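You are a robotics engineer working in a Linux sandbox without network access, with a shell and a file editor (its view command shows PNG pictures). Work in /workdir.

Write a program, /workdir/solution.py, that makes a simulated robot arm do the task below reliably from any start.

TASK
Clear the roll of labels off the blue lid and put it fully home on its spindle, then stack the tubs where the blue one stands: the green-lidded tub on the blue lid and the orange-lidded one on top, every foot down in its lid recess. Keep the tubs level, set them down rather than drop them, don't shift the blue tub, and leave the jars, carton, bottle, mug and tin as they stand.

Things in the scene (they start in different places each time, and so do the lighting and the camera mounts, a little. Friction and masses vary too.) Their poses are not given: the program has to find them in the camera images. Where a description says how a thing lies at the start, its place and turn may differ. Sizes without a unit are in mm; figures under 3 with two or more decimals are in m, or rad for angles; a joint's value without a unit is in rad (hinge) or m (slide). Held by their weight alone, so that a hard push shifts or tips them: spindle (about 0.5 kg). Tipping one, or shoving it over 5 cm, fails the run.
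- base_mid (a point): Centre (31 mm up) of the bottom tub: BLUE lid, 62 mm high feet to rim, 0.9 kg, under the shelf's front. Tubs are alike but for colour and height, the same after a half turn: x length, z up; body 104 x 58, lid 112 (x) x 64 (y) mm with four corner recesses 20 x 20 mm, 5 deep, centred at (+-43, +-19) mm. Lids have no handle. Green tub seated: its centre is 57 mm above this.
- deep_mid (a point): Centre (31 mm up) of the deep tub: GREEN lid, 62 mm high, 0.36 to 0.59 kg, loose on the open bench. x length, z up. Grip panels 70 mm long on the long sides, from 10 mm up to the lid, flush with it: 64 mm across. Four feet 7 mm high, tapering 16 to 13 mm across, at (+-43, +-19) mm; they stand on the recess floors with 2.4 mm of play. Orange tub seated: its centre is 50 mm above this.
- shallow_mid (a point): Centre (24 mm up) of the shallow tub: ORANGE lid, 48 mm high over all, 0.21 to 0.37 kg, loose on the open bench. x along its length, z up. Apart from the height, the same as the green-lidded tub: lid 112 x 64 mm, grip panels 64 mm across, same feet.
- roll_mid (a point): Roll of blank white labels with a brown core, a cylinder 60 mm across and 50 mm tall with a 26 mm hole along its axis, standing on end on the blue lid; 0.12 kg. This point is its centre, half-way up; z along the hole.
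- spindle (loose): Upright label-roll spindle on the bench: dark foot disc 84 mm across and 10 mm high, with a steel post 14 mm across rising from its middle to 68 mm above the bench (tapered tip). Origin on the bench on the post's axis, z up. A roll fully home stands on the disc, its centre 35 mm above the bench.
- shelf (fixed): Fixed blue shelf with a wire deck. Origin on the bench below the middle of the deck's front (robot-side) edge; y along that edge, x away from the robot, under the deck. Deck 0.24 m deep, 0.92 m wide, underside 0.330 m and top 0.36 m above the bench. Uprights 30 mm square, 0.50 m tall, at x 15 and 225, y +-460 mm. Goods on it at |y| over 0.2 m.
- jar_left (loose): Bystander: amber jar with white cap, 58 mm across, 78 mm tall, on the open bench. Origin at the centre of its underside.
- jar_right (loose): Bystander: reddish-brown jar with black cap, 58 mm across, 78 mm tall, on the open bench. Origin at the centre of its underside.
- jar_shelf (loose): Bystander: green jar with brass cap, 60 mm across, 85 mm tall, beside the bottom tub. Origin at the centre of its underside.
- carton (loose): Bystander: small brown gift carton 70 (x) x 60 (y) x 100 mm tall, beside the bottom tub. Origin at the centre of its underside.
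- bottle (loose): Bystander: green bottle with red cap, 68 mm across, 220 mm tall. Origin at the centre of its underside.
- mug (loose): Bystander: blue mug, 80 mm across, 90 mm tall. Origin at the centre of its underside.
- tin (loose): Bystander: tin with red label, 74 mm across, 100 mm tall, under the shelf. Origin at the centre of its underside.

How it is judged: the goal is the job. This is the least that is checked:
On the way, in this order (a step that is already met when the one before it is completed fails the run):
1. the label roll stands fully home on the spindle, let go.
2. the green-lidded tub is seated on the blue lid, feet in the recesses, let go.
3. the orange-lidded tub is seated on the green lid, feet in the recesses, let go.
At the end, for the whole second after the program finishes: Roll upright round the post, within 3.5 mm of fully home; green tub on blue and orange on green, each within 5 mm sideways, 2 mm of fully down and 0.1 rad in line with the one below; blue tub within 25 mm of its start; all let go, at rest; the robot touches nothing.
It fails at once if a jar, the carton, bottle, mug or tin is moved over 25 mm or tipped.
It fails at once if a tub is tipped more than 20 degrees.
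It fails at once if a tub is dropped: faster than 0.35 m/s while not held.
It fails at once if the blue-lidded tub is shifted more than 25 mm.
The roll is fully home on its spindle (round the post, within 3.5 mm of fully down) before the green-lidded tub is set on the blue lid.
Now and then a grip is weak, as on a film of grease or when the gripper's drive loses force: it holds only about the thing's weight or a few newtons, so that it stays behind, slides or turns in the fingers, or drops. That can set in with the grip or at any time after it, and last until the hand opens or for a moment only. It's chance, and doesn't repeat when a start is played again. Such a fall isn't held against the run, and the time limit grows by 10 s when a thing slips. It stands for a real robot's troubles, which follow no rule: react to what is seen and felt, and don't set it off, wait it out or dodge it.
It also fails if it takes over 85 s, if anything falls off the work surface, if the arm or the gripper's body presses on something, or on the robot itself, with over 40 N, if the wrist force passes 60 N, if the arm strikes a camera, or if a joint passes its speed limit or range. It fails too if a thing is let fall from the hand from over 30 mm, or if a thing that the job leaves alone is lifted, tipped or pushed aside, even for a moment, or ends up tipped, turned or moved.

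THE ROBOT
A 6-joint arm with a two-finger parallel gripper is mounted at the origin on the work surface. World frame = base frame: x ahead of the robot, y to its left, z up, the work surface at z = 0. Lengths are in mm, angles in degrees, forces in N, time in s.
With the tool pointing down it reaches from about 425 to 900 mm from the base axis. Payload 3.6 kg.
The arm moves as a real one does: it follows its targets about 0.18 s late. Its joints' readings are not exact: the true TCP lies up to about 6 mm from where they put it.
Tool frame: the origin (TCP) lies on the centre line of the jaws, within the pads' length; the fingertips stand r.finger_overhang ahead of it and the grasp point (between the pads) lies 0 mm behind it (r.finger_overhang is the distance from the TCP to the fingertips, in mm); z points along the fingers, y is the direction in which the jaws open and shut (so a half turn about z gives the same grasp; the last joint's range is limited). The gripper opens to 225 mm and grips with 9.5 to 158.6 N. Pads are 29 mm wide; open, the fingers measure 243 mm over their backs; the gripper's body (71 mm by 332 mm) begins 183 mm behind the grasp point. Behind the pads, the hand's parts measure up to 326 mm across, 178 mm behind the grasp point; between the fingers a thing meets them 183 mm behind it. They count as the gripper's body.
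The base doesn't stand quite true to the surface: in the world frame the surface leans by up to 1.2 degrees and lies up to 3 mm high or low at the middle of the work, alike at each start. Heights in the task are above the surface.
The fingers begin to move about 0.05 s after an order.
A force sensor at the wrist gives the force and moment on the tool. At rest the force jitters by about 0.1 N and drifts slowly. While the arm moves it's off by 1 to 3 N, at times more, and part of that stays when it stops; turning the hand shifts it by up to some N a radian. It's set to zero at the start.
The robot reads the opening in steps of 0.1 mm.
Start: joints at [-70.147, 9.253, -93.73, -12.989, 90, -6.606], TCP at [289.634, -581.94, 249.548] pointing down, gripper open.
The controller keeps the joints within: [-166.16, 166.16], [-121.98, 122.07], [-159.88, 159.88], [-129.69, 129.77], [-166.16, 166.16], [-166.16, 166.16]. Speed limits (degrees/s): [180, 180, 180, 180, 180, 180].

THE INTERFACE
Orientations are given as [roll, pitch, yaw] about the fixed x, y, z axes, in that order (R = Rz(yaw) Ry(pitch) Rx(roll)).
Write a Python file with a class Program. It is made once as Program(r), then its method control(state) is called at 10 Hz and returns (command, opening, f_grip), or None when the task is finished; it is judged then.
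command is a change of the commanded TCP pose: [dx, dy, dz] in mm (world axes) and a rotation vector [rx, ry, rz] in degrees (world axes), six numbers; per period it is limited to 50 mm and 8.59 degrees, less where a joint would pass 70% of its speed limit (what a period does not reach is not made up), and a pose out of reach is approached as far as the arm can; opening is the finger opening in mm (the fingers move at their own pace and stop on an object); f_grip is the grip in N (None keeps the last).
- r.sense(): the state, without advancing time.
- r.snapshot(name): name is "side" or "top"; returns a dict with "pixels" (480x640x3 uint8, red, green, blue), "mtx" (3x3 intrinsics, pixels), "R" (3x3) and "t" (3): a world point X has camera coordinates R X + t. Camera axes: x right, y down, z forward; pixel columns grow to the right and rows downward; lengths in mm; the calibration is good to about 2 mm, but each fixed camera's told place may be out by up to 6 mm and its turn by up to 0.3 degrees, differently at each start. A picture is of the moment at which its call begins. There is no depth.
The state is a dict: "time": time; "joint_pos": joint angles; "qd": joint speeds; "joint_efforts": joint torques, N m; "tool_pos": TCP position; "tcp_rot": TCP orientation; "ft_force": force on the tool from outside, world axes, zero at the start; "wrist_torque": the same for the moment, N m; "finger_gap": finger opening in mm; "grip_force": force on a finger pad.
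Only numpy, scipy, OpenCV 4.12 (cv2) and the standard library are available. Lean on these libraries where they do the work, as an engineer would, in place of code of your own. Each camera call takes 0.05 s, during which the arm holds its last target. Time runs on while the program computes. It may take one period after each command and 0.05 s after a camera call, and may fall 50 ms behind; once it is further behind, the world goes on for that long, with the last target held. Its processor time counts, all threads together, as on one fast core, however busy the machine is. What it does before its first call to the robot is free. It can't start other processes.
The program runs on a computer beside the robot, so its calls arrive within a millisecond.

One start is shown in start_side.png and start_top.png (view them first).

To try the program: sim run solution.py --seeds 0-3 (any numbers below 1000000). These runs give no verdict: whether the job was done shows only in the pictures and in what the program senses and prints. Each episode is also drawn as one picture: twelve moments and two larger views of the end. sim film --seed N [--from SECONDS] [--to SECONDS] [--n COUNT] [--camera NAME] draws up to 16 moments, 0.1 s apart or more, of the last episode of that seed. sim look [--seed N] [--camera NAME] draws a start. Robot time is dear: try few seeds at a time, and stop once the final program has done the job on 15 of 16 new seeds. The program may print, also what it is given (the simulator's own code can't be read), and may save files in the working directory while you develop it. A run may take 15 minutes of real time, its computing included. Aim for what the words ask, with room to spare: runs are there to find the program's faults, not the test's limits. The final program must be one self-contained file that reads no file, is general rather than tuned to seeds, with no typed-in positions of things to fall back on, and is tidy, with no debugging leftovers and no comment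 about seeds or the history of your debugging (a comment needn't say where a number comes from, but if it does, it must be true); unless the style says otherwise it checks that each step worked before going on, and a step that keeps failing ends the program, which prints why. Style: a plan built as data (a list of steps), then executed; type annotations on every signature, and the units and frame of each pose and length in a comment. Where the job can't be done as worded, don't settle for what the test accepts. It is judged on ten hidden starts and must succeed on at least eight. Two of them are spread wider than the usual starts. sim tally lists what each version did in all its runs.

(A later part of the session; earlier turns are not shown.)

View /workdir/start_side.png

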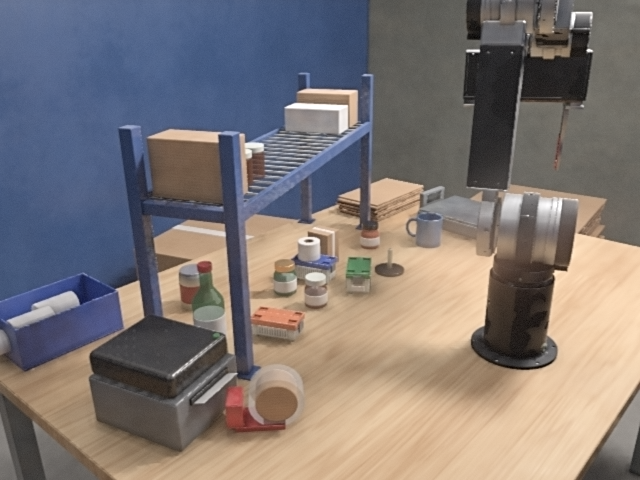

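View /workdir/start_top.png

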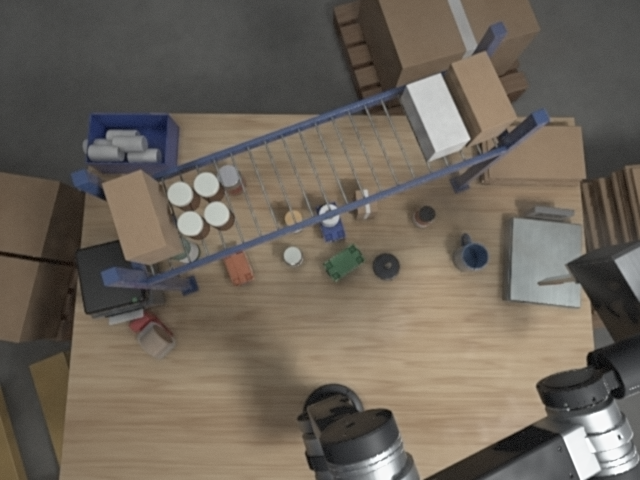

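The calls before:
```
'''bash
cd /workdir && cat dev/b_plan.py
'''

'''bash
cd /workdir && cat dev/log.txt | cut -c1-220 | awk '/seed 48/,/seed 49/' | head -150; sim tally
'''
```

```text


# ==================================================================================== planning
# The arm's link lengths (mm), fitted to its joint and TCP readings, and its joint ranges (rad).
SHOULDER_Z, UPPER_ARM, FOREARM, WRIST_SIDE, WRIST_LINK, TOOL = 279.9, 429.4, 344.54, 74.79, 240.9, 376.78
JOINT_RANGE = rad([166.1, 121.9, 159.8, 129.6, 166.1, 166.1])
# True joint angles less their readings (rad), fitted to pictures of the gripper in many postures.
JOINT_ERRORS = rad([-0.237, -0.055, -0.379, 0.169, -0.147, -0.599])
LINK_RADII = np.array([40.0] * 3 + [44.0] * 4 + [60.0] * 3 + [52.0] * 3 + [85.0])  # mm, see solve_arm

# Heights above the bench and distances, mm.
HOVER_Z = 80.0  # a thing's underside goes straight up or down below this: over the post and jars
CARRY_Z = 136.0  # of a carried thing's underside: over all but the bottle, even if it slides a little
EMPTY_Z, OVER_STACK_Z = 143.0, 199.0  # of the empty hand's TCP: over the bystanders, over the full stack
BODY_Z = 88.0  # the gripper's body and the wrist keep their clearance above this
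GRIP_Z = {"roll": 28.0, "green": 32.0, "orange": 27.0}  # of the TCP above the thing's underside
GRIP_SETBACKS = (-3.0, 6.0, 14.0, 22.0, 30.0, 37.0)  # of the TCP from a tub's middle, towards the wrist
MIN_CLEARANCE, GOOD_CLEARANCE = 6.0, 25.0
TILTS = rad(np.r_[-45:15:5, 15:45:1.5, 45:61:3])
SKEWS = rad([0, -10, 10, -19, 19, -27, 27])  # a tub gripped this far askew can be shoved square
NO_WAY = 1e3  # the cost of what cannot be done; other costs are roughly seconds


def world_pose(hands: Array) -> tuple[Array, Array]:
    """TCP positions (mm) and tool rotation matrices, world frame, of hand poses (N, 5)."""
    axes = put(np.diag([1.0, -1.0, -1.0]), hands * (0, 0, 0, 1, 1))
    return hands[:, :3] @ BENCH_TURN.T + BENCH_ORIGIN, BENCH_TURN @ axes.transpose(0, 2, 1)


def tool_pose(joints: Array) -> tuple[Array, Rotation]:
    """The TCP's position (mm) and the tool's rotation, world frame, at these joint angles (rad)."""
    axes = np.array([(0, 0, 1), (0, 1, 0), (0, -1, 0), (0, 1, 0), (0, 0, 1), (0, -1, 0)])
    links = ((0, 0, SHOULDER_Z), (0, 0, UPPER_ARM), (0, 0, FOREARM), (0, WRIST_SIDE, WRIST_LINK), (0, 0, 0), (0, -TOOL, 0))
    tcp, turn = np.zeros(3), np.eye(3)
    for hinge, link in zip(Rotation.from_rotvec(axes * joints[:, None]).as_matrix(), links):
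        turn = turn @ hinge
        tcp = tcp + turn @ link
    return tcp, Rotation.from_matrix(turn @ [(0, -1, 0), (0, 0, -1), (1, 0, 0)])


def solve_arm(hands: Array) -> tuple[Array, Array]:
    """Joint angles (N, 6; rad) for hand poses (N, 5), and centres (mm, bench) of balls on the links.

    Out of reach, the elbow comes out straight or fully folded.
    """
    tcp, turn = world_pose(hands)
    ahead, up = turn[:, :, 2], np.array([0.0, 0.0, 1.0])
    wrist = tcp - TOOL * ahead
    distance = np.maximum(np.hypot(wrist[:, 0], wrist[:, 1]), WRIST_SIDE + 1)
    q1 = np.arctan2(wrist[:, 1], wrist[:, 0]) - np.arcsin(WRIST_SIDE / distance)
    out = np.column_stack([np.cos(q1), np.sin(q1), 0 * q1])
    left = np.cross(up, out)
    q5 = np.arccos(np.clip(-(ahead * left).sum(1), -1, 1))
    pitch = np.arctan2(-ahead[:, 2], (ahead * out).sum(1))
    link = np.sin(pitch)[:, None] * out + np.cos(pitch)[:, None] * up
    knuckle = wrist - WRIST_LINK * link
    r, h = (knuckle * out).sum(1), knuckle[:, 2] - SHOULDER_Z
    cosine = (r * r + h * h - UPPER_ARM ** 2 - FOREARM ** 2) / (2 * UPPER_ARM * FOREARM)
    bend = np.arccos(cosine.clip(-1, 1))
    q2 = np.arctan2(r, h) - np.arctan2(FOREARM * np.sin(bend), UPPER_ARM + FOREARM * np.cos(bend))
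    q6 = np.arctan2((turn[:, :, 0] * np.cross(ahead, link)).sum(1), (turn[:, :, 0] * link).sum(1))
    elbow = UPPER_ARM * np.sin(q2)[:, None] * out + (SHOULDER_Z + UPPER_ARM * np.cos(q2))[:, None] * up
    forearm_end = knuckle - WRIST_SIDE * left
    balls = ([wrist + s * ahead for s in (-35, 0, 40)] + [wrist - s * link for s in (50, 95, 140, 185)]
             + [knuckle - s * left for s in (15, 65, 115)]
             + [forearm_end + s * (elbow - forearm_end) for s in (0.25, 0.5, 0.75)] + [elbow + 35 * left])
    joints = np.column_stack([q1, q2, -bend, wrap(pitch - q2 - bend), q5, q6])
    return joints, (np.stack(balls, axis=1) - BENCH_ORIGIN) @ BENCH_TURN


def joint_margin(joints: Array) -> Array:
    """How far (degrees) each posture (N, 6; rad) is from a joint's limit or a singularity."""
    to_limit = (JOINT_RANGE - np.abs(joints - JOINT_ERRORS)).min(1)
    return np.degrees(np.min([to_limit, rad(65) - np.abs(joints[:, 4] - np.pi / 2), -joints[:, 2] - rad(20)], axis=0))


def finger_boxes(opening: float) -> list[Box]:
    """The two fingers (mm, hand frame) at this opening (mm)."""
    return [((-PAD_WIDTH / 2, y, -FINGER_TIP), (PAD_WIDTH / 2, y + FINGER_THICKNESS, BODY[0][2]))
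            for y in (opening / 2, -opening / 2 - FINGER_THICKNESS)]


def arm_solids(hand: Array, opening: float) -> list[Array]:
    """Corners (mm, bench) of convex solids that cover the hand and the links near it."""
    balls = solve_arm(hand[None])[1][0]
    globe = np.vstack([ring(1, 0), ring(0.7, 0.7, 8), ring(0.7, -0.7, 8), [(0, 0, 1), (0, 0, -1)]])
    links = [np.vstack([balls[k] + LINK_RADII[k] * globe for k in ends]) for ends in ((0, 2), (3, 6), (7, 9), (10, 13))]
    return links + [put(corners(box), hand) for box in (BODY, *finger_boxes(opening))]


def block(place: Array, box: Box, radius: float = 0.0) -> Array:
    """An upright obstacle, mm and rad, bench: centre x y z, yaw, half sizes x y z, radius round them."""
    centre = compose(place, pose(*np.mean(box, axis=0)))
    return np.r_[centre[:4], np.ptp(box, axis=0) / 2, radius]


def thing_blocks(thing: str, place: Array) -> list[Array]:
    """The obstacles that stand for a thing at a pose."""
    radius, top = RADIUS[thing], HEIGHT[thing]
    if thing in HALF_LENGTH:
        return [block(place, ((-HALF_LENGTH[thing], -radius, 0), (HALF_LENGTH[thing], radius, top)))]
    cylinders = {"bottle": [(radius, BOTTLE_SHOULDER), (BOTTLE_NECK, top)],
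                 "spindle": [(radius, DISC_HEIGHT), (7, top)]}.get(thing, [(radius, top)])
    return [block(place, ((0, 0, 0), (0, 0, z)), r) for r, z in cylinders]


def distance_to(blocks: Array, points: Array) -> Array:
    """Signed distance (mm) from each bench point (..., 3) to the nearest of the obstacles."""
    px, py, pz = np.moveaxis(points, -1, 0).astype(np.float32, order="C")
    nearest = np.full(px.shape, 1e3, np.float32)
    for x, y, z, yaw, half_x, half_y, half_z, radius in blocks.tolist():
        c, s, dx, dy = float(np.cos(yaw)), float(np.sin(yaw)), px - x, py - y
        u, v = np.abs(c * dx + s * dy) - half_x, np.abs(c * dy - s * dx) - half_y
        level = np.sqrt(np.maximum(u, 0) ** 2 + np.maximum(v, 0) ** 2) - radius
        upright = np.abs(pz - z) - half_z
        outside = np.sqrt(np.maximum(level, 0) ** 2 + np.maximum(upright, 0) ** 2)
        nearest = np.minimum(nearest, outside + np.minimum(np.maximum(level, upright), 0))
    return nearest


BODY_POINTS = np.unique(np.vstack([  # mm, hand frame: the body's edges and the middle of its underside
    lattice((-35.5, 35.5), (-166, 166), np.linspace(178, 321, 11)),
    lattice(np.linspace(-35.5, 35.5, 6), (-166, 166), (178, 321)),
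    lattice((-35.5, 0, 35.5), np.linspace(-166, 166, 15), 178),
    lattice((-35.5, 35.5), np.linspace(-166, 166, 9), (247, 321))]), axis=0)


def finger_points(opening: float) -> Array:
    """Points (mm, hand frame) on the backs of the fingers at this opening (mm)."""
    back = opening / 2 + FINGER_THICKNESS
    return lattice((-PAD_WIDTH / 2, PAD_WIDTH / 2), (-back, back), (-FINGER_TIP, 10, 32, 55, 80, 110, 145))


def travel_time(start: Array, end: Array) -> Array:
    """Roughly how long (s) the hand takes between poses."""
    change = np.abs(end - start)
    return np.maximum(np.linalg.norm(change[..., :3], axis=-1) / 320, change[..., 3:].max(-1) / rad(65))


def drawn_back(hands: Array, rise: Any) -> Array:
    """Hand poses moved back along the fingers until they are `rise` mm higher."""
    offset = np.zeros(hands.shape)
    offset[..., 0], offset[..., 2] = -rise * np.tan(hands[..., 4].clip(-0.7, 0.7)), rise
    return compose(hands, offset)


def hovering(hands: Array, thing: str) -> Array:
    """Hand poses that hold the thing where it stands, raised straight up until it is free."""
    raised = hands.copy()
    raised[..., 2] = np.maximum(hands[..., 2] + RECESS_DEPTH + 10, HOVER_Z + GRIP_Z[thing])
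    return raised


def carrying(hands: Array, thing: str) -> Array:
    """Hand poses that hold the thing where it stands, taken on from hovering to carrying height."""
    raised = hovering(hands, thing)
    return drawn_back(raised, np.maximum(CARRY_Z + GRIP_Z[thing] - raised[..., 2], 0))


def backed_off(hands: Array, thing: str) -> Array:
    """Hand poses that grip the thing, drawn back until the fingertips are clear above it."""
    over_it = hands[..., 2] - GRIP_Z[thing] + HEIGHT[thing] + 32
    return drawn_back(hands, np.clip(over_it, EMPTY_Z, OVER_STACK_Z) - hands[..., 2])


def hand_for(places: Array, holds: Array) -> Array:
    """The hand poses that put the thing at `places`. A hold is the offset from hand to thing."""
    turned = places - holds * (0, 0, 0, 1, 0)
    turned[..., 3] = wrap(turned[..., 3])
    return compose(turned, -holds * (1, 1, 1, 0, 1))


def width_held(thing: str, holds: Array) -> Array:
    """The thing's width (mm) between the jaws: a tub is held by its panels or by its ends."""
    return 2.0 * np.where(np.abs(holds[..., 3]) > 1, HALF_LENGTH.get(thing, 0), RADIUS[thing])


def waypoints(start: Array, end: Array) -> Array:
    """Hand poses on the straight line between two, close enough together to check it by."""
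    return np.linspace(start, end, 3 + int(24 * travel_time(start, end)))


def random_vias(start: Array, end: Array, may_tilt: bool, rng: np.random.Generator) -> Array:
    """Hand poses scattered between and round two, and no lower than they are."""
    count = 900
    share = (rng.uniform(-0.3, 1.3, (count, 1)) + rng.normal(0, 0.15, (count, 5))).clip(0, 1)
    share[::5] = share[::5, :1].round()  # room is tightest near the ends
    scatter = rng.normal(0, 1, (count, 5)) * rng.uniform(0.1, 1, (count, 1))
    vias = start + share * (end - start) + scatter * pose(100, 90, 70, 0.45, 0.3 * may_tilt)
    vias[1::3, :2] *= rng.uniform(0.55, 1, (count // 3, 1))  # there is room nearer to the base
    vias[:, 2] = np.maximum(vias[:, 2], min(start[2], end[2]))
    return vias


def quickest_path(nodes: Array, spare: Callable[[Array], Array], stop: float, stretch: float) -> list[Array]:
    """The hand poses that lead from nodes[0] up to nodes[1] with `spare` (mm) never negative, or none.

    A hop of t seconds costs t + stop + stretch * t * t. Only the hops of the best path so far are checked.
    """
    times = travel_time(nodes[:, None], nodes[None])
    costs, clear = times + stop + stretch * times ** 2, set()
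    if stretch:
        far = times > np.sort(times, axis=1)[:, min(20, len(nodes) - 1)]
        costs[far & far.T] = 0  # no edge
    for _ in range(70):
        previous = dijkstra(csr_matrix(costs), indices=1, return_predecessors=True)[1]
        if previous[0] < 0:
            break
        path = [0]
        while path[-1] != 1:
            path.append(int(previous[path[-1]]))
        hops = [hop for hop in zip(path, path[1:]) if hop not in clear]
        lines = [waypoints(nodes[a], nodes[b]) for a, b in hops]
        rooms = np.split(spare(np.vstack([nodes[:1], *lines]))[1:], np.cumsum([len(line) for line in lines]))
        for (a, b), room in zip(hops, rooms):
            if room.min() >= 0:
                clear.add((a, b))
            else:
                costs[a, b] = costs[b, a] = 0
        if clear.issuperset(hops):
            return list(nodes[path[1:]])
    return []


def split_route(route: list[Array], distance: float) -> tuple[list[Array], list[Array]]:
    """The hand poses after a route's first, split where it first comes within `distance` mm of its end."""
    for k, (start, end) in enumerate(zip(route, route[1:])):
        line = np.linspace(start, end, 50)
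        within = np.linalg.norm(line[:, :2] - route[-1][:2], axis=1) <= distance + 1e-6
        if within.any():
            first = int(np.argmax(within))
            return route[1:k + 1] + [line[first]] * (first > 0), route[k + 1:]
    return route[1:], []


@dataclass(frozen=True)
class Leg:
    """One carry of a thing: the hand poses (bench frame) that grip it and that let it go."""
    grip: Array
    release: Array
    hold: Array  # the offset (mm, rad) that takes the hand's pose to the thing's


class Planner:
    """Chooses grips and routes for moving one thing among the others."""

    def __init__(self, places: dict[str, Array], thing: str, eyes: list[Array]) -> None:
        """`places` are the poses of all things, `eyes` the cameras' centres (mm); bench frame."""
        self.places, self.thing, self.eyes = places, thing, eyes
        shelf = places["shelf"]
        margins = [((0, y, 0), (900, y + 500, 170)) for y in (530, -1030)]  # equipment at the bench's ends
        self.tall = np.array([block(shelf, box) for box in (DECK, *GOODS)] + [block(shelf, box, 4.0) for box in UPRIGHTS[:2]]
                             + thing_blocks("bottle", places["bottle"]) + [block(pose(), box) for box in margins])
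        self.base = np.array([block(pose(), ((0, 0, 0), (0, 0, 720)), 135)])
        self.column = np.array([block(pose(), ((0, 0, 0), (0, 0, SHOULDER_Z)), 62)])
        self.low = {name: thing_blocks(name, place) for name, place in places.items() if name != "shelf"}
        self.dead_ends: list[Leg] = []  # carries for which no route was found

    def things(self, *but: str) -> Array:
        """The obstacles that stand for all loose things but the named ones."""
        return np.array([part for name, parts in self.low.items() if name not in but for part in parts])

    def room(self, hands: Array) -> Array:
        """The clearance (mm) of body and arm at each hand pose; a joint near its limit counts too."""
        joints, balls = solve_arm(hands)
        margin, clearance = joint_margin(joints), np.full(len(hands), -NO_WAY)
        ok = margin > 0
        body, balls = put(BODY_POINTS, hands[ok]), balls[ok]
        lowest = np.minimum(body[..., 2].min(1), (balls[..., 2] - LINK_RADII).min(1))
        clearance[ok] = np.min([distance_to(np.vstack([self.tall, self.base]), body).min(1),
                                (distance_to(self.tall, balls) - LINK_RADII).min(1),
                                distance_to(self.column, balls[:, 7:10]).min(1) - LINK_RADII[7],
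                                lowest - BODY_Z, MIN_CLEARANCE + 3 * (margin[ok] - 1.5)], axis=0)
        return clearance

    def headroom(self, hands: Array) -> Array:
        """The clearance (mm) with which the hand, loaded or empty, can rise from each gripping pose."""
        loaded = np.linspace(hovering(hands, self.thing), carrying(hands, self.thing), 3)[1:]
        empty = np.linspace(hands, backed_off(hands, self.thing), 6)[1:]
        return self.room(np.vstack([*loaded, *empty])).reshape(7, -1).min(0)

    def way_in(self, hand: Array, loaded: bool) -> Array:
        """The hand pose from which a gripping pose is come at, and to which it is left.

        Where the shelf leaves no headroom, the hand comes and goes at hovering height.
        """
        if hand[2] < HEIGHT["blue"] and self.headroom(hand[None])[0] < MIN_CLEARANCE:
            return hovering(hand, self.thing)
        return carrying(hand, self.thing) if loaded else backed_off(hand, self.thing)

    def width_at(self, hands: Array, holds: Array) -> Array:
        """The opening (mm) at which the fingers just pass the thing as it stands, maybe askew."""
        skew = np.abs(wrap(self.places[self.thing][3] - hands[..., 3] - holds[..., 3], np.pi)) * (self.thing in TUBS)
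        return np.round(width_held(self.thing, holds) / np.cos(skew) + 2 * (np.abs(holds[..., 0]) + 35) * np.tan(skew))

    def finger_room(self, hands: Array, openings: Array, *but: str) -> Array:
        """The clearance (mm) of the fingers from all things but the named ones; openings in mm."""
        clearance = np.zeros(len(hands))
        for opening in np.unique(openings):
            points = put(finger_points(opening), hands[openings == opening])
            clearance[openings == opening] = distance_to(self.things(self.thing, *but), points).min(-1)
        return clearance

    def opening_for(self, hand: Array, width: float) -> float:
        """The opening (mm) that shares the free room between a thing this wide (mm) and its neighbours."""
        stack = [name for name in (*TUBS, "spindle")
                 if np.linalg.norm(self.places[name][:2] - hand[:2]) < 55]
        room = self.finger_room(hand[None], np.array([width]), *stack)[0]
        return float(width + 2 * np.clip(0.55 * room, 5, 12))

    def sight(self, hands: Array) -> Array:
        """The share of the held thing's top that the gripper's body leaves in the cameras' sight."""
        top = ring(22, HEIGHT[self.thing] - GRIP_Z[self.thing], 6) + hands[:, None, :3]
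        body = np.array([block(pose(), BODY), block(pose(), ((0, 0, 321), (0, 0, 440)), 42)])
        axes = put(np.eye(3), hands * (0, 0, 0, 1, 1))
        shares = []
        for eye in self.eyes:
            ray = (eye - top) / np.linalg.norm(eye - top, axis=-1, keepdims=True)
            line = (top - hands[:, None, :3])[:, :, None] + ray[:, :, None] * np.arange(150, 480, 30)[:, None]
            shares.append((distance_to(body, np.einsum("nij,nabj->nabi", axes, line)).min(-1) > 5).mean(-1))
        return np.average(shares, axis=0, weights=(3, 1))

    def grip_cost(self, hands: Array, widths: Array, *but: str) -> Array:
        """The cost of gripping or releasing a width (mm) at each hand pose, with coming and going."""
        layout = hands.shape[:-1]
        hands, widths = hands.reshape(-1, 5), np.broadcast_to(widths, layout).ravel()
        cost = np.abs(hands[:, 4])
        tightest, alive = np.full(len(hands), NO_WAY), np.arange(len(hands))
        above = hovering(hands, self.thing)
        for phase in (hands, above, (hands + above) / 2):
            tightest[alive] = np.minimum(tightest[alive], self.room(phase[alive]))
            alive = alive[tightest[alive] >= MIN_CLEARANCE]
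        higher = self.headroom(hands[alive])
        stays_low = (higher < MIN_CLEARANCE) & (hands[alive, 2] < HEIGHT["blue"])
        tightest[alive] = np.where(stays_low, tightest[alive], np.minimum(tightest[alive], higher))
        cost[alive] += 16 * stays_low
        cost += 5 * ramp(tightest, GOOD_CLEARANCE, MIN_CLEARANCE) ** 2 + 9 * ramp(tightest, 15, MIN_CLEARANCE)
        cost[tightest < MIN_CLEARANCE] = NO_WAY
        fingers = self.finger_room(hands[alive], widths[alive] + 16, *but)
        cost[alive] += 0.5 * np.maximum(12 - fingers, 0) + 1.5 * np.maximum(4 - fingers, 0)
        return cost.reshape(layout)

    def holds(self) -> tuple[Array, Array]:
        """The ways to hold the thing, as offsets (mm, rad) from the hand to it, and their costs."""
        holds = lattice(GRIP_SETBACKS if self.thing in TUBS else 0, 0, -GRIP_Z[self.thing], 0, -TILTS)
        holds[:, 0] *= -np.sign(holds[:, 4])
        lever = np.abs(holds[:, 0]) * HEIGHT[self.thing] / HEIGHT["orange"]  # the deeper tub is the heavier
        costs = 0.011 * lever ** 2 + 0.04 * lever  # held off its middle, a tub sags in the fingers
        if self.thing in TUBS:  # by its ends, with the pads crossing the lid's middle
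            ends = lattice(0, 0, -GRIP_Z[self.thing], (-np.pi / 2, np.pi / 2), -TILTS[np.abs(TILTS) < 0.7])
            ends[:, 0] = (HEIGHT[self.thing] - LID[2] / 2 + ends[:, 2]) * np.tan(ends[:, 4])
            holds, costs = np.vstack([holds, ends]), np.r_[costs, np.full(len(ends), 5.0)]
        return holds, costs

    def carry_cost(self, grips: Array, releases: Array) -> Array:
        """The cost of carrying the thing from gripping poses to releasing poses, detours included."""
        cost = travel_time(grips, releases)
        halfway = carrying((grips + releases).reshape(-1, 5) / 2, self.thing)
        cost += 0.12 * np.maximum(3 - joint_margin(solve_arm(halfway)[0]), 0).reshape(cost.shape)
        for leg in self.dead_ends:
            cost[travel_time(grips, leg.grip) + travel_time(releases, leg.release) < 0.7] = NO_WAY
        return cost

    def legs(self, hand: Array, goal: Array, target: str) -> list[Leg]:
        """The cheapest way to bring the thing to the pose `goal` on `target` that has clear routes."""
        for _ in range(6):
            legs = self.cheapest_legs(hand, goal, target)
            try:
                for leg in legs:
                    self.carry_route(self.way_in(leg.grip, loaded=True), leg.release, leg.hold)
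                return legs
            except Failure:
                self.dead_ends.append(leg)
        raise Failure(f"no clear route for the {self.thing}")

    def cheapest_legs(self, hand: Array, goal: Array, target: str) -> list[Leg]:
        """The cheapest carries that bring the thing to the pose `goal` on `target`, from the pose `hand`.

        If no one hold suits both ends, the thing is set down on the way and gripped anew.
        """
        place, (holds, hold_costs) = self.places[self.thing], self.holds()
        turns = rad(np.arange(0, 360, 12)) if self.thing == "roll" else np.array([0, np.pi])
        below = ("blue", "green") if place[2] > 30 else ("spindle",) if self.thing == "roll" else ()
        releases = hand_for(lattice(*goal[:3], goal[3] + turns, 0), holds[:, None])  # (holds, turns, 5)
        last = self.grip_cost(releases, width_held(self.thing, holds[:, None]), target)
        for count in (1, len(SKEWS)):
            skews = np.repeat(SKEWS[:count], len(turns))
            grips = hand_for(lattice(*place[:3], place[3] + np.tile(turns, count) + skews, 0), holds[:, None])
            first = self.grip_cost(grips, self.width_at(grips, holds[:, None]), *below)
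            first += hold_costs[:, None] / 2 + (skews != 0) * (10 + 20 * np.abs(skews) + NO_WAY * (holds[:, 3:4] != 0))
            if first.min() < 18 or place[2] > 30 or self.thing == "roll":
                break
        first += travel_time(hand, grips)
        last += hold_costs[:, None] / 2
        last[last < NO_WAY] += 4 * (1 - self.sight(hovering(releases[last < NO_WAY], self.thing)))
        if self.thing == "roll" and place[2] > 30:  # the fingers belong beside the blue tub's long sides
            first += 8 * np.maximum(np.abs(wrap(grips[..., 3] - self.places["blue"][3], np.pi)) - rad(12), 0)
        direct = first[:, :, None] + last[:, None]
        k, i, j = np.nonzero(direct < NO_WAY)
        direct[k, i, j] += self.carry_cost(grips[k, i], releases[k, j])
        k, i, j = np.unravel_index(np.argmin(direct), direct.shape)
        best, cost = [Leg(grips[k, i], releases[k, j], holds[k])], direct.min()
        regrip = 5.0  # s
        if max(first.min(), last.min()) < NO_WAY and cost > first.min() + last.min() + regrip + 2:
            ends = []
            for hands, costs in ((grips, first), (releases, last)):
                order = np.argsort(costs.min(1))
                ks = np.concatenate([order[holds[order, 3] == yaw][:7:2] for yaw in np.unique(holds[:, 3])])
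                ks = ks[costs[ks].min(1) < costs.min() + 6]
                turn = costs[ks].argmin(1)
                ends.append((hands[ks, turn], holds[ks], costs[ks, turn]))
            staged, staged_cost = self.staged_legs(*ends)
            if staged_cost + regrip < cost:
                best, cost = staged, staged_cost
        if cost >= NO_WAY:
            raise Failure(f"no grip on the {self.thing} is within reach and clear of the shelf")
        return best

    def free_spots(self) -> Array:
        """Poses (bench frame) in which the thing can stand on the bench, well clear of the rest."""
        spots = lattice(np.arange(280, 620, 35), np.arange(-420, 421, 50), 0, rad(np.arange(-120, 121, 20)), 0)
        need = np.hypot(HALF_LENGTH.get(self.thing, 40), RADIUS[self.thing]) + 35
        return spots[distance_to(np.vstack([self.things(self.thing), self.tall]), spots[:, :3]) > need]

    def nearest_release(self, hand: Array, hold: Array) -> Array:
        """The hand pose nearest to `hand` that stands the held thing on the bench with room to spare."""
        releases = hand_for(self.free_spots(), hold)
        releases = releases[np.argsort(travel_time(hand, releases))[:300]]
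        costs = self.grip_cost(releases, width_held(self.thing, hold)) + 3 * travel_time(hand, releases)
        if costs.min() >= NO_WAY:
            raise Failure(f"there is no free spot for the {self.thing}")
        return releases[np.argmin(costs)]

    def staged_legs(self, *ends: tuple[Array, Array, Array]) -> tuple[list[Leg], float]:
        """Two legs that meet at a free spot, and their cost.

        `ends` give the choices for the first grip and the last release: hand poses, holds, costs.
        """
        stops = self.free_spots()
        hands = [hand_for(stops[:, None], holds) for _, holds, _ in ends]  # (stops, choices, 5)
        costs = [ends[0][2] + self.carry_cost(ends[0][0], hands[0]), ends[1][2] + self.carry_cost(hands[1], ends[1][0])]
        for cost, there in zip(costs, hands):
            cost[joint_margin(solve_arm(there.reshape(-1, 5))[0]).reshape(cost.shape) < 3] = NO_WAY
        bound = costs[0].min(1) + costs[1].min(1)
        best, best_cost = [], NO_WAY
        for batch in np.array_split(np.argsort(bound), len(stops) // 40 + 1):
            if bound[batch].min() + 1.5 >= best_cost:
                break
            down, up = [cost[batch] + self.grip_cost(there[batch], width_held(self.thing, holds))
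                        for cost, there, (_, holds, _) in zip(costs, hands, ends)]
            turning = travel_time(hands[0][batch][:, :, None], hands[1][batch][:, None])
            total = down[:, :, None] + up[:, None] + turning
            k, a, b = np.unravel_index(np.argmin(total), total.shape)
            if total.min() < best_cost:
                best = [Leg(ends[0][0][a], hands[0][batch[k], a], ends[0][1][a]),
                        Leg(hands[1][batch[k], b], ends[1][0][b], ends[1][1][b])]
                best_cost = total.min()
        return best, best_cost

    def travel_room(self, hands: Array, opening: float, hold: Optional[Array]) -> Array:
        """The clearance (mm) at each hand pose of the robot and, given its hold, of the thing."""
        points, others = put(finger_points(opening), hands), self.things()
        if hold is not None:
            half, width = HALF_LENGTH.get(self.thing, RADIUS[self.thing]), RADIUS[self.thing]
            held = lattice(np.linspace(-half, half, 5), (-width, 0, width), (0, HEIGHT[self.thing]))
            points, others = np.hstack([points, put(held, compose(hands, hold))]), self.things(self.thing)
        others = others[others[:, 2] + others[:, 6] > 75]  # the rest are lower than any route
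        return np.min([self.room(hands), distance_to(others, points).min(1),
                       distance_to(np.vstack([self.tall, self.base]), points).min(1)], axis=0)

    def carry_route(self, start: Array, release: Array, hold: Array) -> list[Array]:
        """Hand poses that carry the thing from `start` to where it can be brought down to `release`."""
        return self.route(start, self.way_in(release, loaded=True), float(width_held(self.thing, hold)), hold)

    def route(self, start: Array, end: Array, opening: float, hold: Optional[Array] = None) -> list[Array]:
        """Hand poses to pass through in straight lines from `start` up to `end`."""
        ends, rng = np.array([start, end]), np.random.default_rng(0)
        at_ends = self.travel_room(ends, opening, hold)
        vias, rooms = np.empty((0, 5)), np.empty(0)
        for need in (18.0, 13.0, 9.0, MIN_CLEARANCE, MIN_CLEARANCE):  # mm of clearance

            def spare(hands: Array) -> Array:
                """The clearance (mm) beyond what is needed; less is needed close to a tight end."""
                close = at_ends - 2.5 + 14 * travel_time(hands[:, None], ends)
                return self.travel_room(hands, opening, hold) - np.minimum(need, close.min(1))

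            if spare(waypoints(start, end)).min() >= 0:
                return [end]
            fresh = random_vias(start, end, hold is None, rng)
            vias, rooms = np.vstack([vias, fresh]), np.r_[rooms, spare(fresh) + need]
            nodes = np.vstack([ends, rng.permutation(vias[rooms > need + 2])[:400]])
            path = quickest_path(nodes, spare, 0.02, 4.0)  # by short hops, which are seldom blocked
            if path:
                hops = np.vstack([np.linspace(a, b, 4)[1:] for a, b in zip([start, *path], path)])
                roomy = nodes[2:][np.argsort(travel_time(start, nodes[2:]) + travel_time(nodes[2:], end))[:25]]
                return (quickest_path(np.vstack([ends, hops[:-1], roomy]), spare, 0.35, 0.0)
                        or quickest_path(np.vstack([ends, *path[:-1]]), spare, 0.35, 0.0) or path)
        raise Failure("no clear route for the hand")
```

```text
seed 48: stopped at 105.01 s: out of time (105.01 s, 2.33 s of it while the program computed)
  peaks (forces smoothed over 0.04 s; joint_speed as a share of its limit): {'wrist_N': 49.36, 'joint_speed': 0.53}
  printed:
    0.0 LEGS roll [(([561.5, 103.6,  90. ,   7.5,  24. ]), ([350., -70.,  28.,  80.,  24.]), ([  0.,   0., -28.,   0., -24.])), (([350., -70.,  28.,  80.,  36.]), ([476. , -23.8,  38. ,  56.5,  36. ]), ([  0.,   0., -28.
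    3.6   look hand [ 4.7 -4.5  0.  -0.1  0. ] [0.77] sig [0.2 0.3 0.  0.1 0. ] sh [0. 0.] 
    6.2   see_hold roll [-0.4  0.9  0.7  0.   0.1] [0.17, 0.06] sig [1.7 0.6 2.  0.7 1.8] sh [-0.  -0.1] 
    11.5 s: roll on spindle, try 1: the hand ran into something.
    12.7   see_hold roll [ 2.1  0.3  2.7  0.  -0.8] [0.61, 0.4] sig [0.5 0.4 1.5 0.7 0.7] sh [ 1.2 -0.4] 
    17.1   lower: above floor 6.0 dF [-8.9  0.1 24. ] z [ 1.   1.2  1.2  2.4 25.7 24. ]
    18.9   look hand [1.  0.7 0.  0.  0. ] [0.65] sig [0.2 0.2 0.  0.1 0. ] sh [0. 0.] 
    18.9   confirm roll [-2.7 -1.3 -0.  -0.  -0. ] [0.92, 0.79] sig [0.5 0.3 0.  5.1 0. ] sh [0.6 0.1] [351.7 -72.4  -0.  100.   -0. ]
    18.9   confirm roll [-0.8  0.8 -0.   0.2 -0. ] [0.9, 0.79] sig [0.5 0.3 0.  5.1 0. ] sh [0.5 0.2] [351.7 -72.6  -0.  100.2  -0. ]
    18.9 LEGS roll [(([351.7, -72.4,  28. ,  76. ,  36. ]), ([476. , -23.8,  38. ,  56.5,  36. ]), ([  0.,   0., -28.,   0., -36.]))]
    20.4   look hand [ 0.4 -0.7  0.  -0.4 -0. ] [0.62] sig [0.2 0.4 0.  0.1 0. ] sh [0. 0.] 
    23.9   see_hold roll [ 2.9 -0.1  1.4 -0.  -1.1] [0.64, 0.37] sig [0.5 0.3 1.5 0.7 0.7] sh [ 0.7 -0.3] 
    24.8   locate_target spindle [ 0.1  0.2  0.  -0.1 -0. ] [0.9, 0.95] sig [0.5 0.5 0.  4.6 0. ] sh [0.2 0.1] 
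    24.8   locate_target spindle [ 2.4 -3.   0.  -0.1 -0. ] [0.9, 0.95] sig [0.5 0.5 0.  4.6 0. ] sh [0.3 0.2] 
    26.1   see_hold roll [-1.5 -0.2  1.3  0.   0. ] [0.76, 0.26] sig [0.5 0.6 0.8 0.7 0.8] sh [ 0. -0.] 
    28.9   lower: above floor 10.9 dF [-4.9  0.4 13.2] z [-1.4 -1.  -0.5 -0.4  9.3 13.2]
    30.8   look hand [ 0.2 -0.4  0.  -0.2 -0. ] [0.69] sig [0.2 0.3 0.  0.1 0. ] sh [0. 0.] 
    30.8   verify roll [ 1.  -2.3  0.9  0.5  0. ] [0.93, 0.79] sig [0.6 0.3 0.6 2.8 0.7] sh [-0. -0.] 
    30.8 s: roll is on spindle: 2.3 mm aside, 2.4 mm high, 86% of its outline seen.
    30.8 LEGS green [(([ 462.1, -390.3,   32. ,    2.5,    0. ]), ([ 385., -220.,   32.,  -30.,    0.]), ([ -0.,   0., -32.,  90.,  -0.])), (([ 386.5, -217.4,   32. ,   60. ,   24. ]), ([552.2, 102.9,  89. ,   9.7,  24. 
    32.9   look hand [-0.4  0.1  0.  -0.1 -0. ] [0.48] sig [0.2 0.6 0.  0.1 0. ] sh [0. 0.] 
    36.1   see_hold green [-1.2  2.2  1.7  0.1 -0.3] [0.27, 0.25] sig [3.8 1.1 1.8 0.6 0.7] sh [ 0.  -0.2] 
    40.0   lower: above floor 8.8 dF [-3.1  2.3 14.1] z [ 2.   2.   1.9  1.7  8.4 14.1]
    43.6   look hand [ 0.1  0.7  0.  -0.3  0. ] [0.65] sig [0.2 0.3 0.  0.1 0. ] sh [0. 0.] 
    46.9   see_hold green [-1.7  0.   1.  -0.  -0.4] [0.32, 0.22] sig [1.2 0.6 1.6 0.5 0.9] sh [ 0.1 -0.1] 
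    49.0   see_hold green [ 1.5 -2.3  0.7 -0.   0.1] [0.3, 0.27] sig [1.3 0.6 1.5 0.7 0.8] sh [ 0.  -0.1] 
    49.0   locate_target blue [ 1.5  0.1  0.  -0.9 -0. ] [0.57, 0.47] sig [1.1 0.4 0.  0.9 0. ] sh [1.4 0. ] 
    49.0   locate_target blue [-0.2 -2.  -0.  -1.3 -0. ] [0.58, 0.33] sig [1.4 0.4 0.  1.  0. ] sh [0.5 0.4] 
    51.1   see_hold green [-0.2  5.1  1.2  0.  -0.5] [0.12, 0.4] sig [1.2 1.2 0.8 0.6 0.6] sh [ 0. -0.] 
    53.1   lower: above floor 13.3 dF [-4.7 -0.1 13.7] z [-0.1 -0.4 -0.4  3.7 11.4 13.7]
    55.5   lower: above floor 13.3 dF [-4.3 -0.7 13.9] z [-0.7 -0.2  0.   4.4 11.8 13.9]
    58.0   lower: above floor 13.3 dF [-4.8 -0.4 12.6] z [-0.9 -0.6 -0.4  3.   9.6 12.6]
    60.9   lower: above floor 8.4 dF [-4.7  2.6 11. ] z [ 0.3  0.4  1.1  1.4  6.3 11. ]
    62.4   look hand [ 0.2 -0.5  0.  -0.   0. ] [0.7] sig [0.2 0.3 0.  0.1 0. ] sh [0. 0.] 
    62.4   verify green [ 2.8 -1.8 -0.6 -0.9 -0.3] [0.35, 0.75] sig [1.2 0.5 0.6 1.1 0.6] sh [-0.  0.] 
    62.4 s: green is on blue: 2.8 mm aside, 0.4 mm high, 55% of its outline seen.
    62.4 LEGS orange [(([377.7, 349. ,  27. , -24.9,  15. ]), ([352.3, 278.1,  27. , -40. ,  15. ]), ([ -3.,   0., -27.,   0., -15.])), (([345.4, 283.9,  27. , -40. ,  25.5]), ([547.8, 100.5, 141. ,   7.9,  25.5]), ([  6
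    64.8   look hand [ 0.6  1.  -0.   0.1  0. ] [0.65] sig [0.2 0.2 0.  0.1 0. ] sh [0. 0.] 
    68.1   see_hold orange [ 1.4 -1.9 -1.7 -0.2  1.3] [0.33, 0.3] sig [0.8 0.6 1.2 0.5 0.6] sh [-0.1  0.1] 
    71.7   lower: above floor 8.6 dF [-4.9 -4.5 23.3] z [ 2.   2.2  2.1  4.1 19.2 23.3]
    74.7   see_hold orange [ 0.9 -1.  -1.9  0.1  0.3] [0.25, 0.22] sig [0.8 1.  1.3 0.6 0.7] sh [-0.2  0.1] 
    76.5   see_hold orange [-1.3 -0.2 -0.5  0.1  0.2] [0.42, 0.47] sig [0.9 0.5 1.4 0.5 0.5] sh [0.2 0. ] 
    76.5   locate_target green [ 0.5 -0.3 -0.   1.2 -0. ] [0.53, 0.78] sig [0.8 0.5 0.  0.8 0. ] sh [0.7 0.2] 
    76.5   locate_target green [ 0.9 -3.9 -0.  -6.8  0. ] [0.48, 0.78] sig [0.8 0.6 0.  0.9 0. ] sh [0.7 0.1] 
    78.5   see_hold orange [-1.   5.9  2.6  0.1 -0.1] [0.25, 0.45] sig [1.1 0.9 0.7 0.6 0.6] sh [ 0. -0.] 
    80.4   lower: above floor 11.9 dF [-1.6  0.2  7.4] z [-0.3 -0.5 -0.5  4.1  7.9  7.4]
    83.1   lower: above floor 10.8 dF [-2.1  0.1  7.9] z [-0.4 -0.6 -0.2  0.8  6.5  7.9]
    max force 50
    /workdir/data/run_5320_40.pkl
    max force 50
    /workdir/data/run_5320_40.pkl
    85.8   lower: above floor 10.1 dF [-1.9 -0.2  7.6] z [-0.5 -0.3 -0.3  0.2  6.   7.6]
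    88.7   lower: above floor 9.0 dF [-1.1  0.3  7.4] z [-0.3 -0.4 -0.3  4.1  7.6  7.4]
    90.2   look hand [-0.5 -0.3  0.  -0.1  0. ] [0.85] sig [0.1 0.3 0.  0.1 0. ] sh [0. 0.] 
    90.2   verify orange [ 3.1 -2.   4.8 -0.   0.2] [0.35, 0.82] sig [1.2 0.7 0.6 1.1 0.5] sh [-0. -0.] 
    90.2 s: orange on green, try 1: it is not seated: 3.1 mm aside, 3.4 mm high, 58% of its outline seen.
    90.7   look hand [-0.1 -0.3  0.  -0.1  0. ] [0.82] sig [0.1 0.3 0.  0.1 0. ] sh [0. 0.] 
    90.7   confirm orange [ 1.2 -6.6 -0.   0.3  0. ] [0.32, 0.82] sig [1.1 0.6 0.  1.  0. ] sh [-0.3  0.1] [555.9  98.8 119.    9.3   0. ]
    90.7   confirm orange [-1.6 -5.2 -0.  -1.7  0. ] [0.25, 0.75] sig [1.2 0.8 0.  1.3 0. ] sh [-0.1 -0. ] [555.3  99.8 119.   11.3   0. ]
    90.7 LEGS orange [(([550. ,  97.8, 146. ,   9.3,  27. ]), ([548.3, 100.2, 141. ,   9. ,  27. ]), ([  6.,   0., -27.,   0., -27.]))]
    91.7   look hand [ 0.1 -0.1  0.  -0.1  0. ] [0.83] sig [0.1 0.3 0.  0.1 0. ] sh [0. 0.] 
    93.8   see_hold orange [-0.1  2.5  0.8 -0.   0.3] [0.05, 0.48] sig [1.4 2.3 1.7 0.7 0.6] sh [-0.3 -0.2] 
    93.8   locate_target green [-1.1 -0.3 -0.  -0.1 -0. ] [0.0, 0.55] sig [3.2 3.9 0.  1.2 0. ] sh [0.1 0.2] 
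    93.8   locate_target green [ 5.8 -5.3  0.  -3.7 -0. ] [0.0, 0.55] sig [3.1 3.9 0.  1.2 0. ] sh [-0.2 -1.2] 
    94.9   see_hold orange [-0.   6.2  2.3  0.1  0.3] [0.32, 0.43] sig [1.  0.7 0.6 0.7 0.6] sh [ 0. -0.] 
    96.6   lower: above floor 12.2 dF [-2.8  0.8  9.7] z [0.2 0.1 0.1 0.3 6.6 9.7]
    99.1   lower: above floor 12.2 dF [-3.  -0.   9.1] z [-0.4 -0.1  0.  -0.1  6.5  9.1]
    101.5   lower: above floor 12.2 dF [-3.1  0.1  9. ] z [-0.7 -0.6 -0.6 -0.5  5.8  9. ]
    104.7   lower: above floor 7.3 dF [-5.1  2.5 11.4] z [ 0.5  0.6  0.8  1.1  9.  11.4]
seed 49: ran (57.5 s, 1.5 s of it while the program computed)
seed 48 drawn, picture: /workdir/pics/film_163_48.png
seed 49 drawn, picture: /workdir/pics/film_163_49.png
versions 1-6: 72 runs
version 7, dev/sol.py: 3 runs, on seeds 0,3,5; peak wrist force 8 N, highest fall 0 mm, largest shift of a thing to be left alone 0 mm
version 8, dev/sol.py: 3 runs, on seeds 3-5; peak wrist force 29 N, highest fall 0 mm, largest shift of a thing to be left alone 146 mm
version 9, dev/sol.py: 4 runs, on seeds 6-9; peak wrist force 27 N, highest fall 0 mm, largest shift of a thing to be left alone 362 mm
version 10, dev/probe2.py: 50 runs, on seeds 10-59; peak wrist force 0 N, highest fall 0 mm, largest shift of a thing to be left alone 0 mm
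version 11, dev/sol.py: 4 runs, on seeds 12,19,34,50; peak wrist force 22 N, highest fall 0 mm, largest shift of a thing to be left alone 1 mm
version 12, dev/sol.py: 1 runs, on seeds 19; peak wrist force 15 N, highest fall 0 mm, largest shift of a thing to be left alone 1 mm
version 13, dev/sol.py: 4 runs, on seeds 10-11,13-14; peak wrist force 58 N, highest fall 0 mm, largest shift of a thing to be left alone 1 mm
version 14, dev/sol.py: 4 runs, on seeds 13,16-18; peak wrist force 0 N, highest fall 0 mm, largest shift of a thing to be left alone 0 mm
version 15, dev/sol.py: 4 runs, on seeds 13,16-18; peak wrist force 47 N, highest fall 13 mm, largest shift of a thing to be left alone 2 mm
version 16, dev/sol.py: 4 runs, on seeds 18,20-22; peak wrist force 25 N, highest fall 0 mm, largest shift of a thing to be left alone 2 mm
version 17, dev/sol.py: 5 runs, on seeds 23-25,41,45; peak wrist force 20 N, highest fall 0 mm, largest shift of a thing to be left alone 2 mm
version 18, dev/sol.py: 5 runs, on seeds 26-28,48-49; peak wrist force 49 N, highest fall 0 mm, largest shift of a thing to be left alone 0 mm
The program as it stands hasn't run.
```

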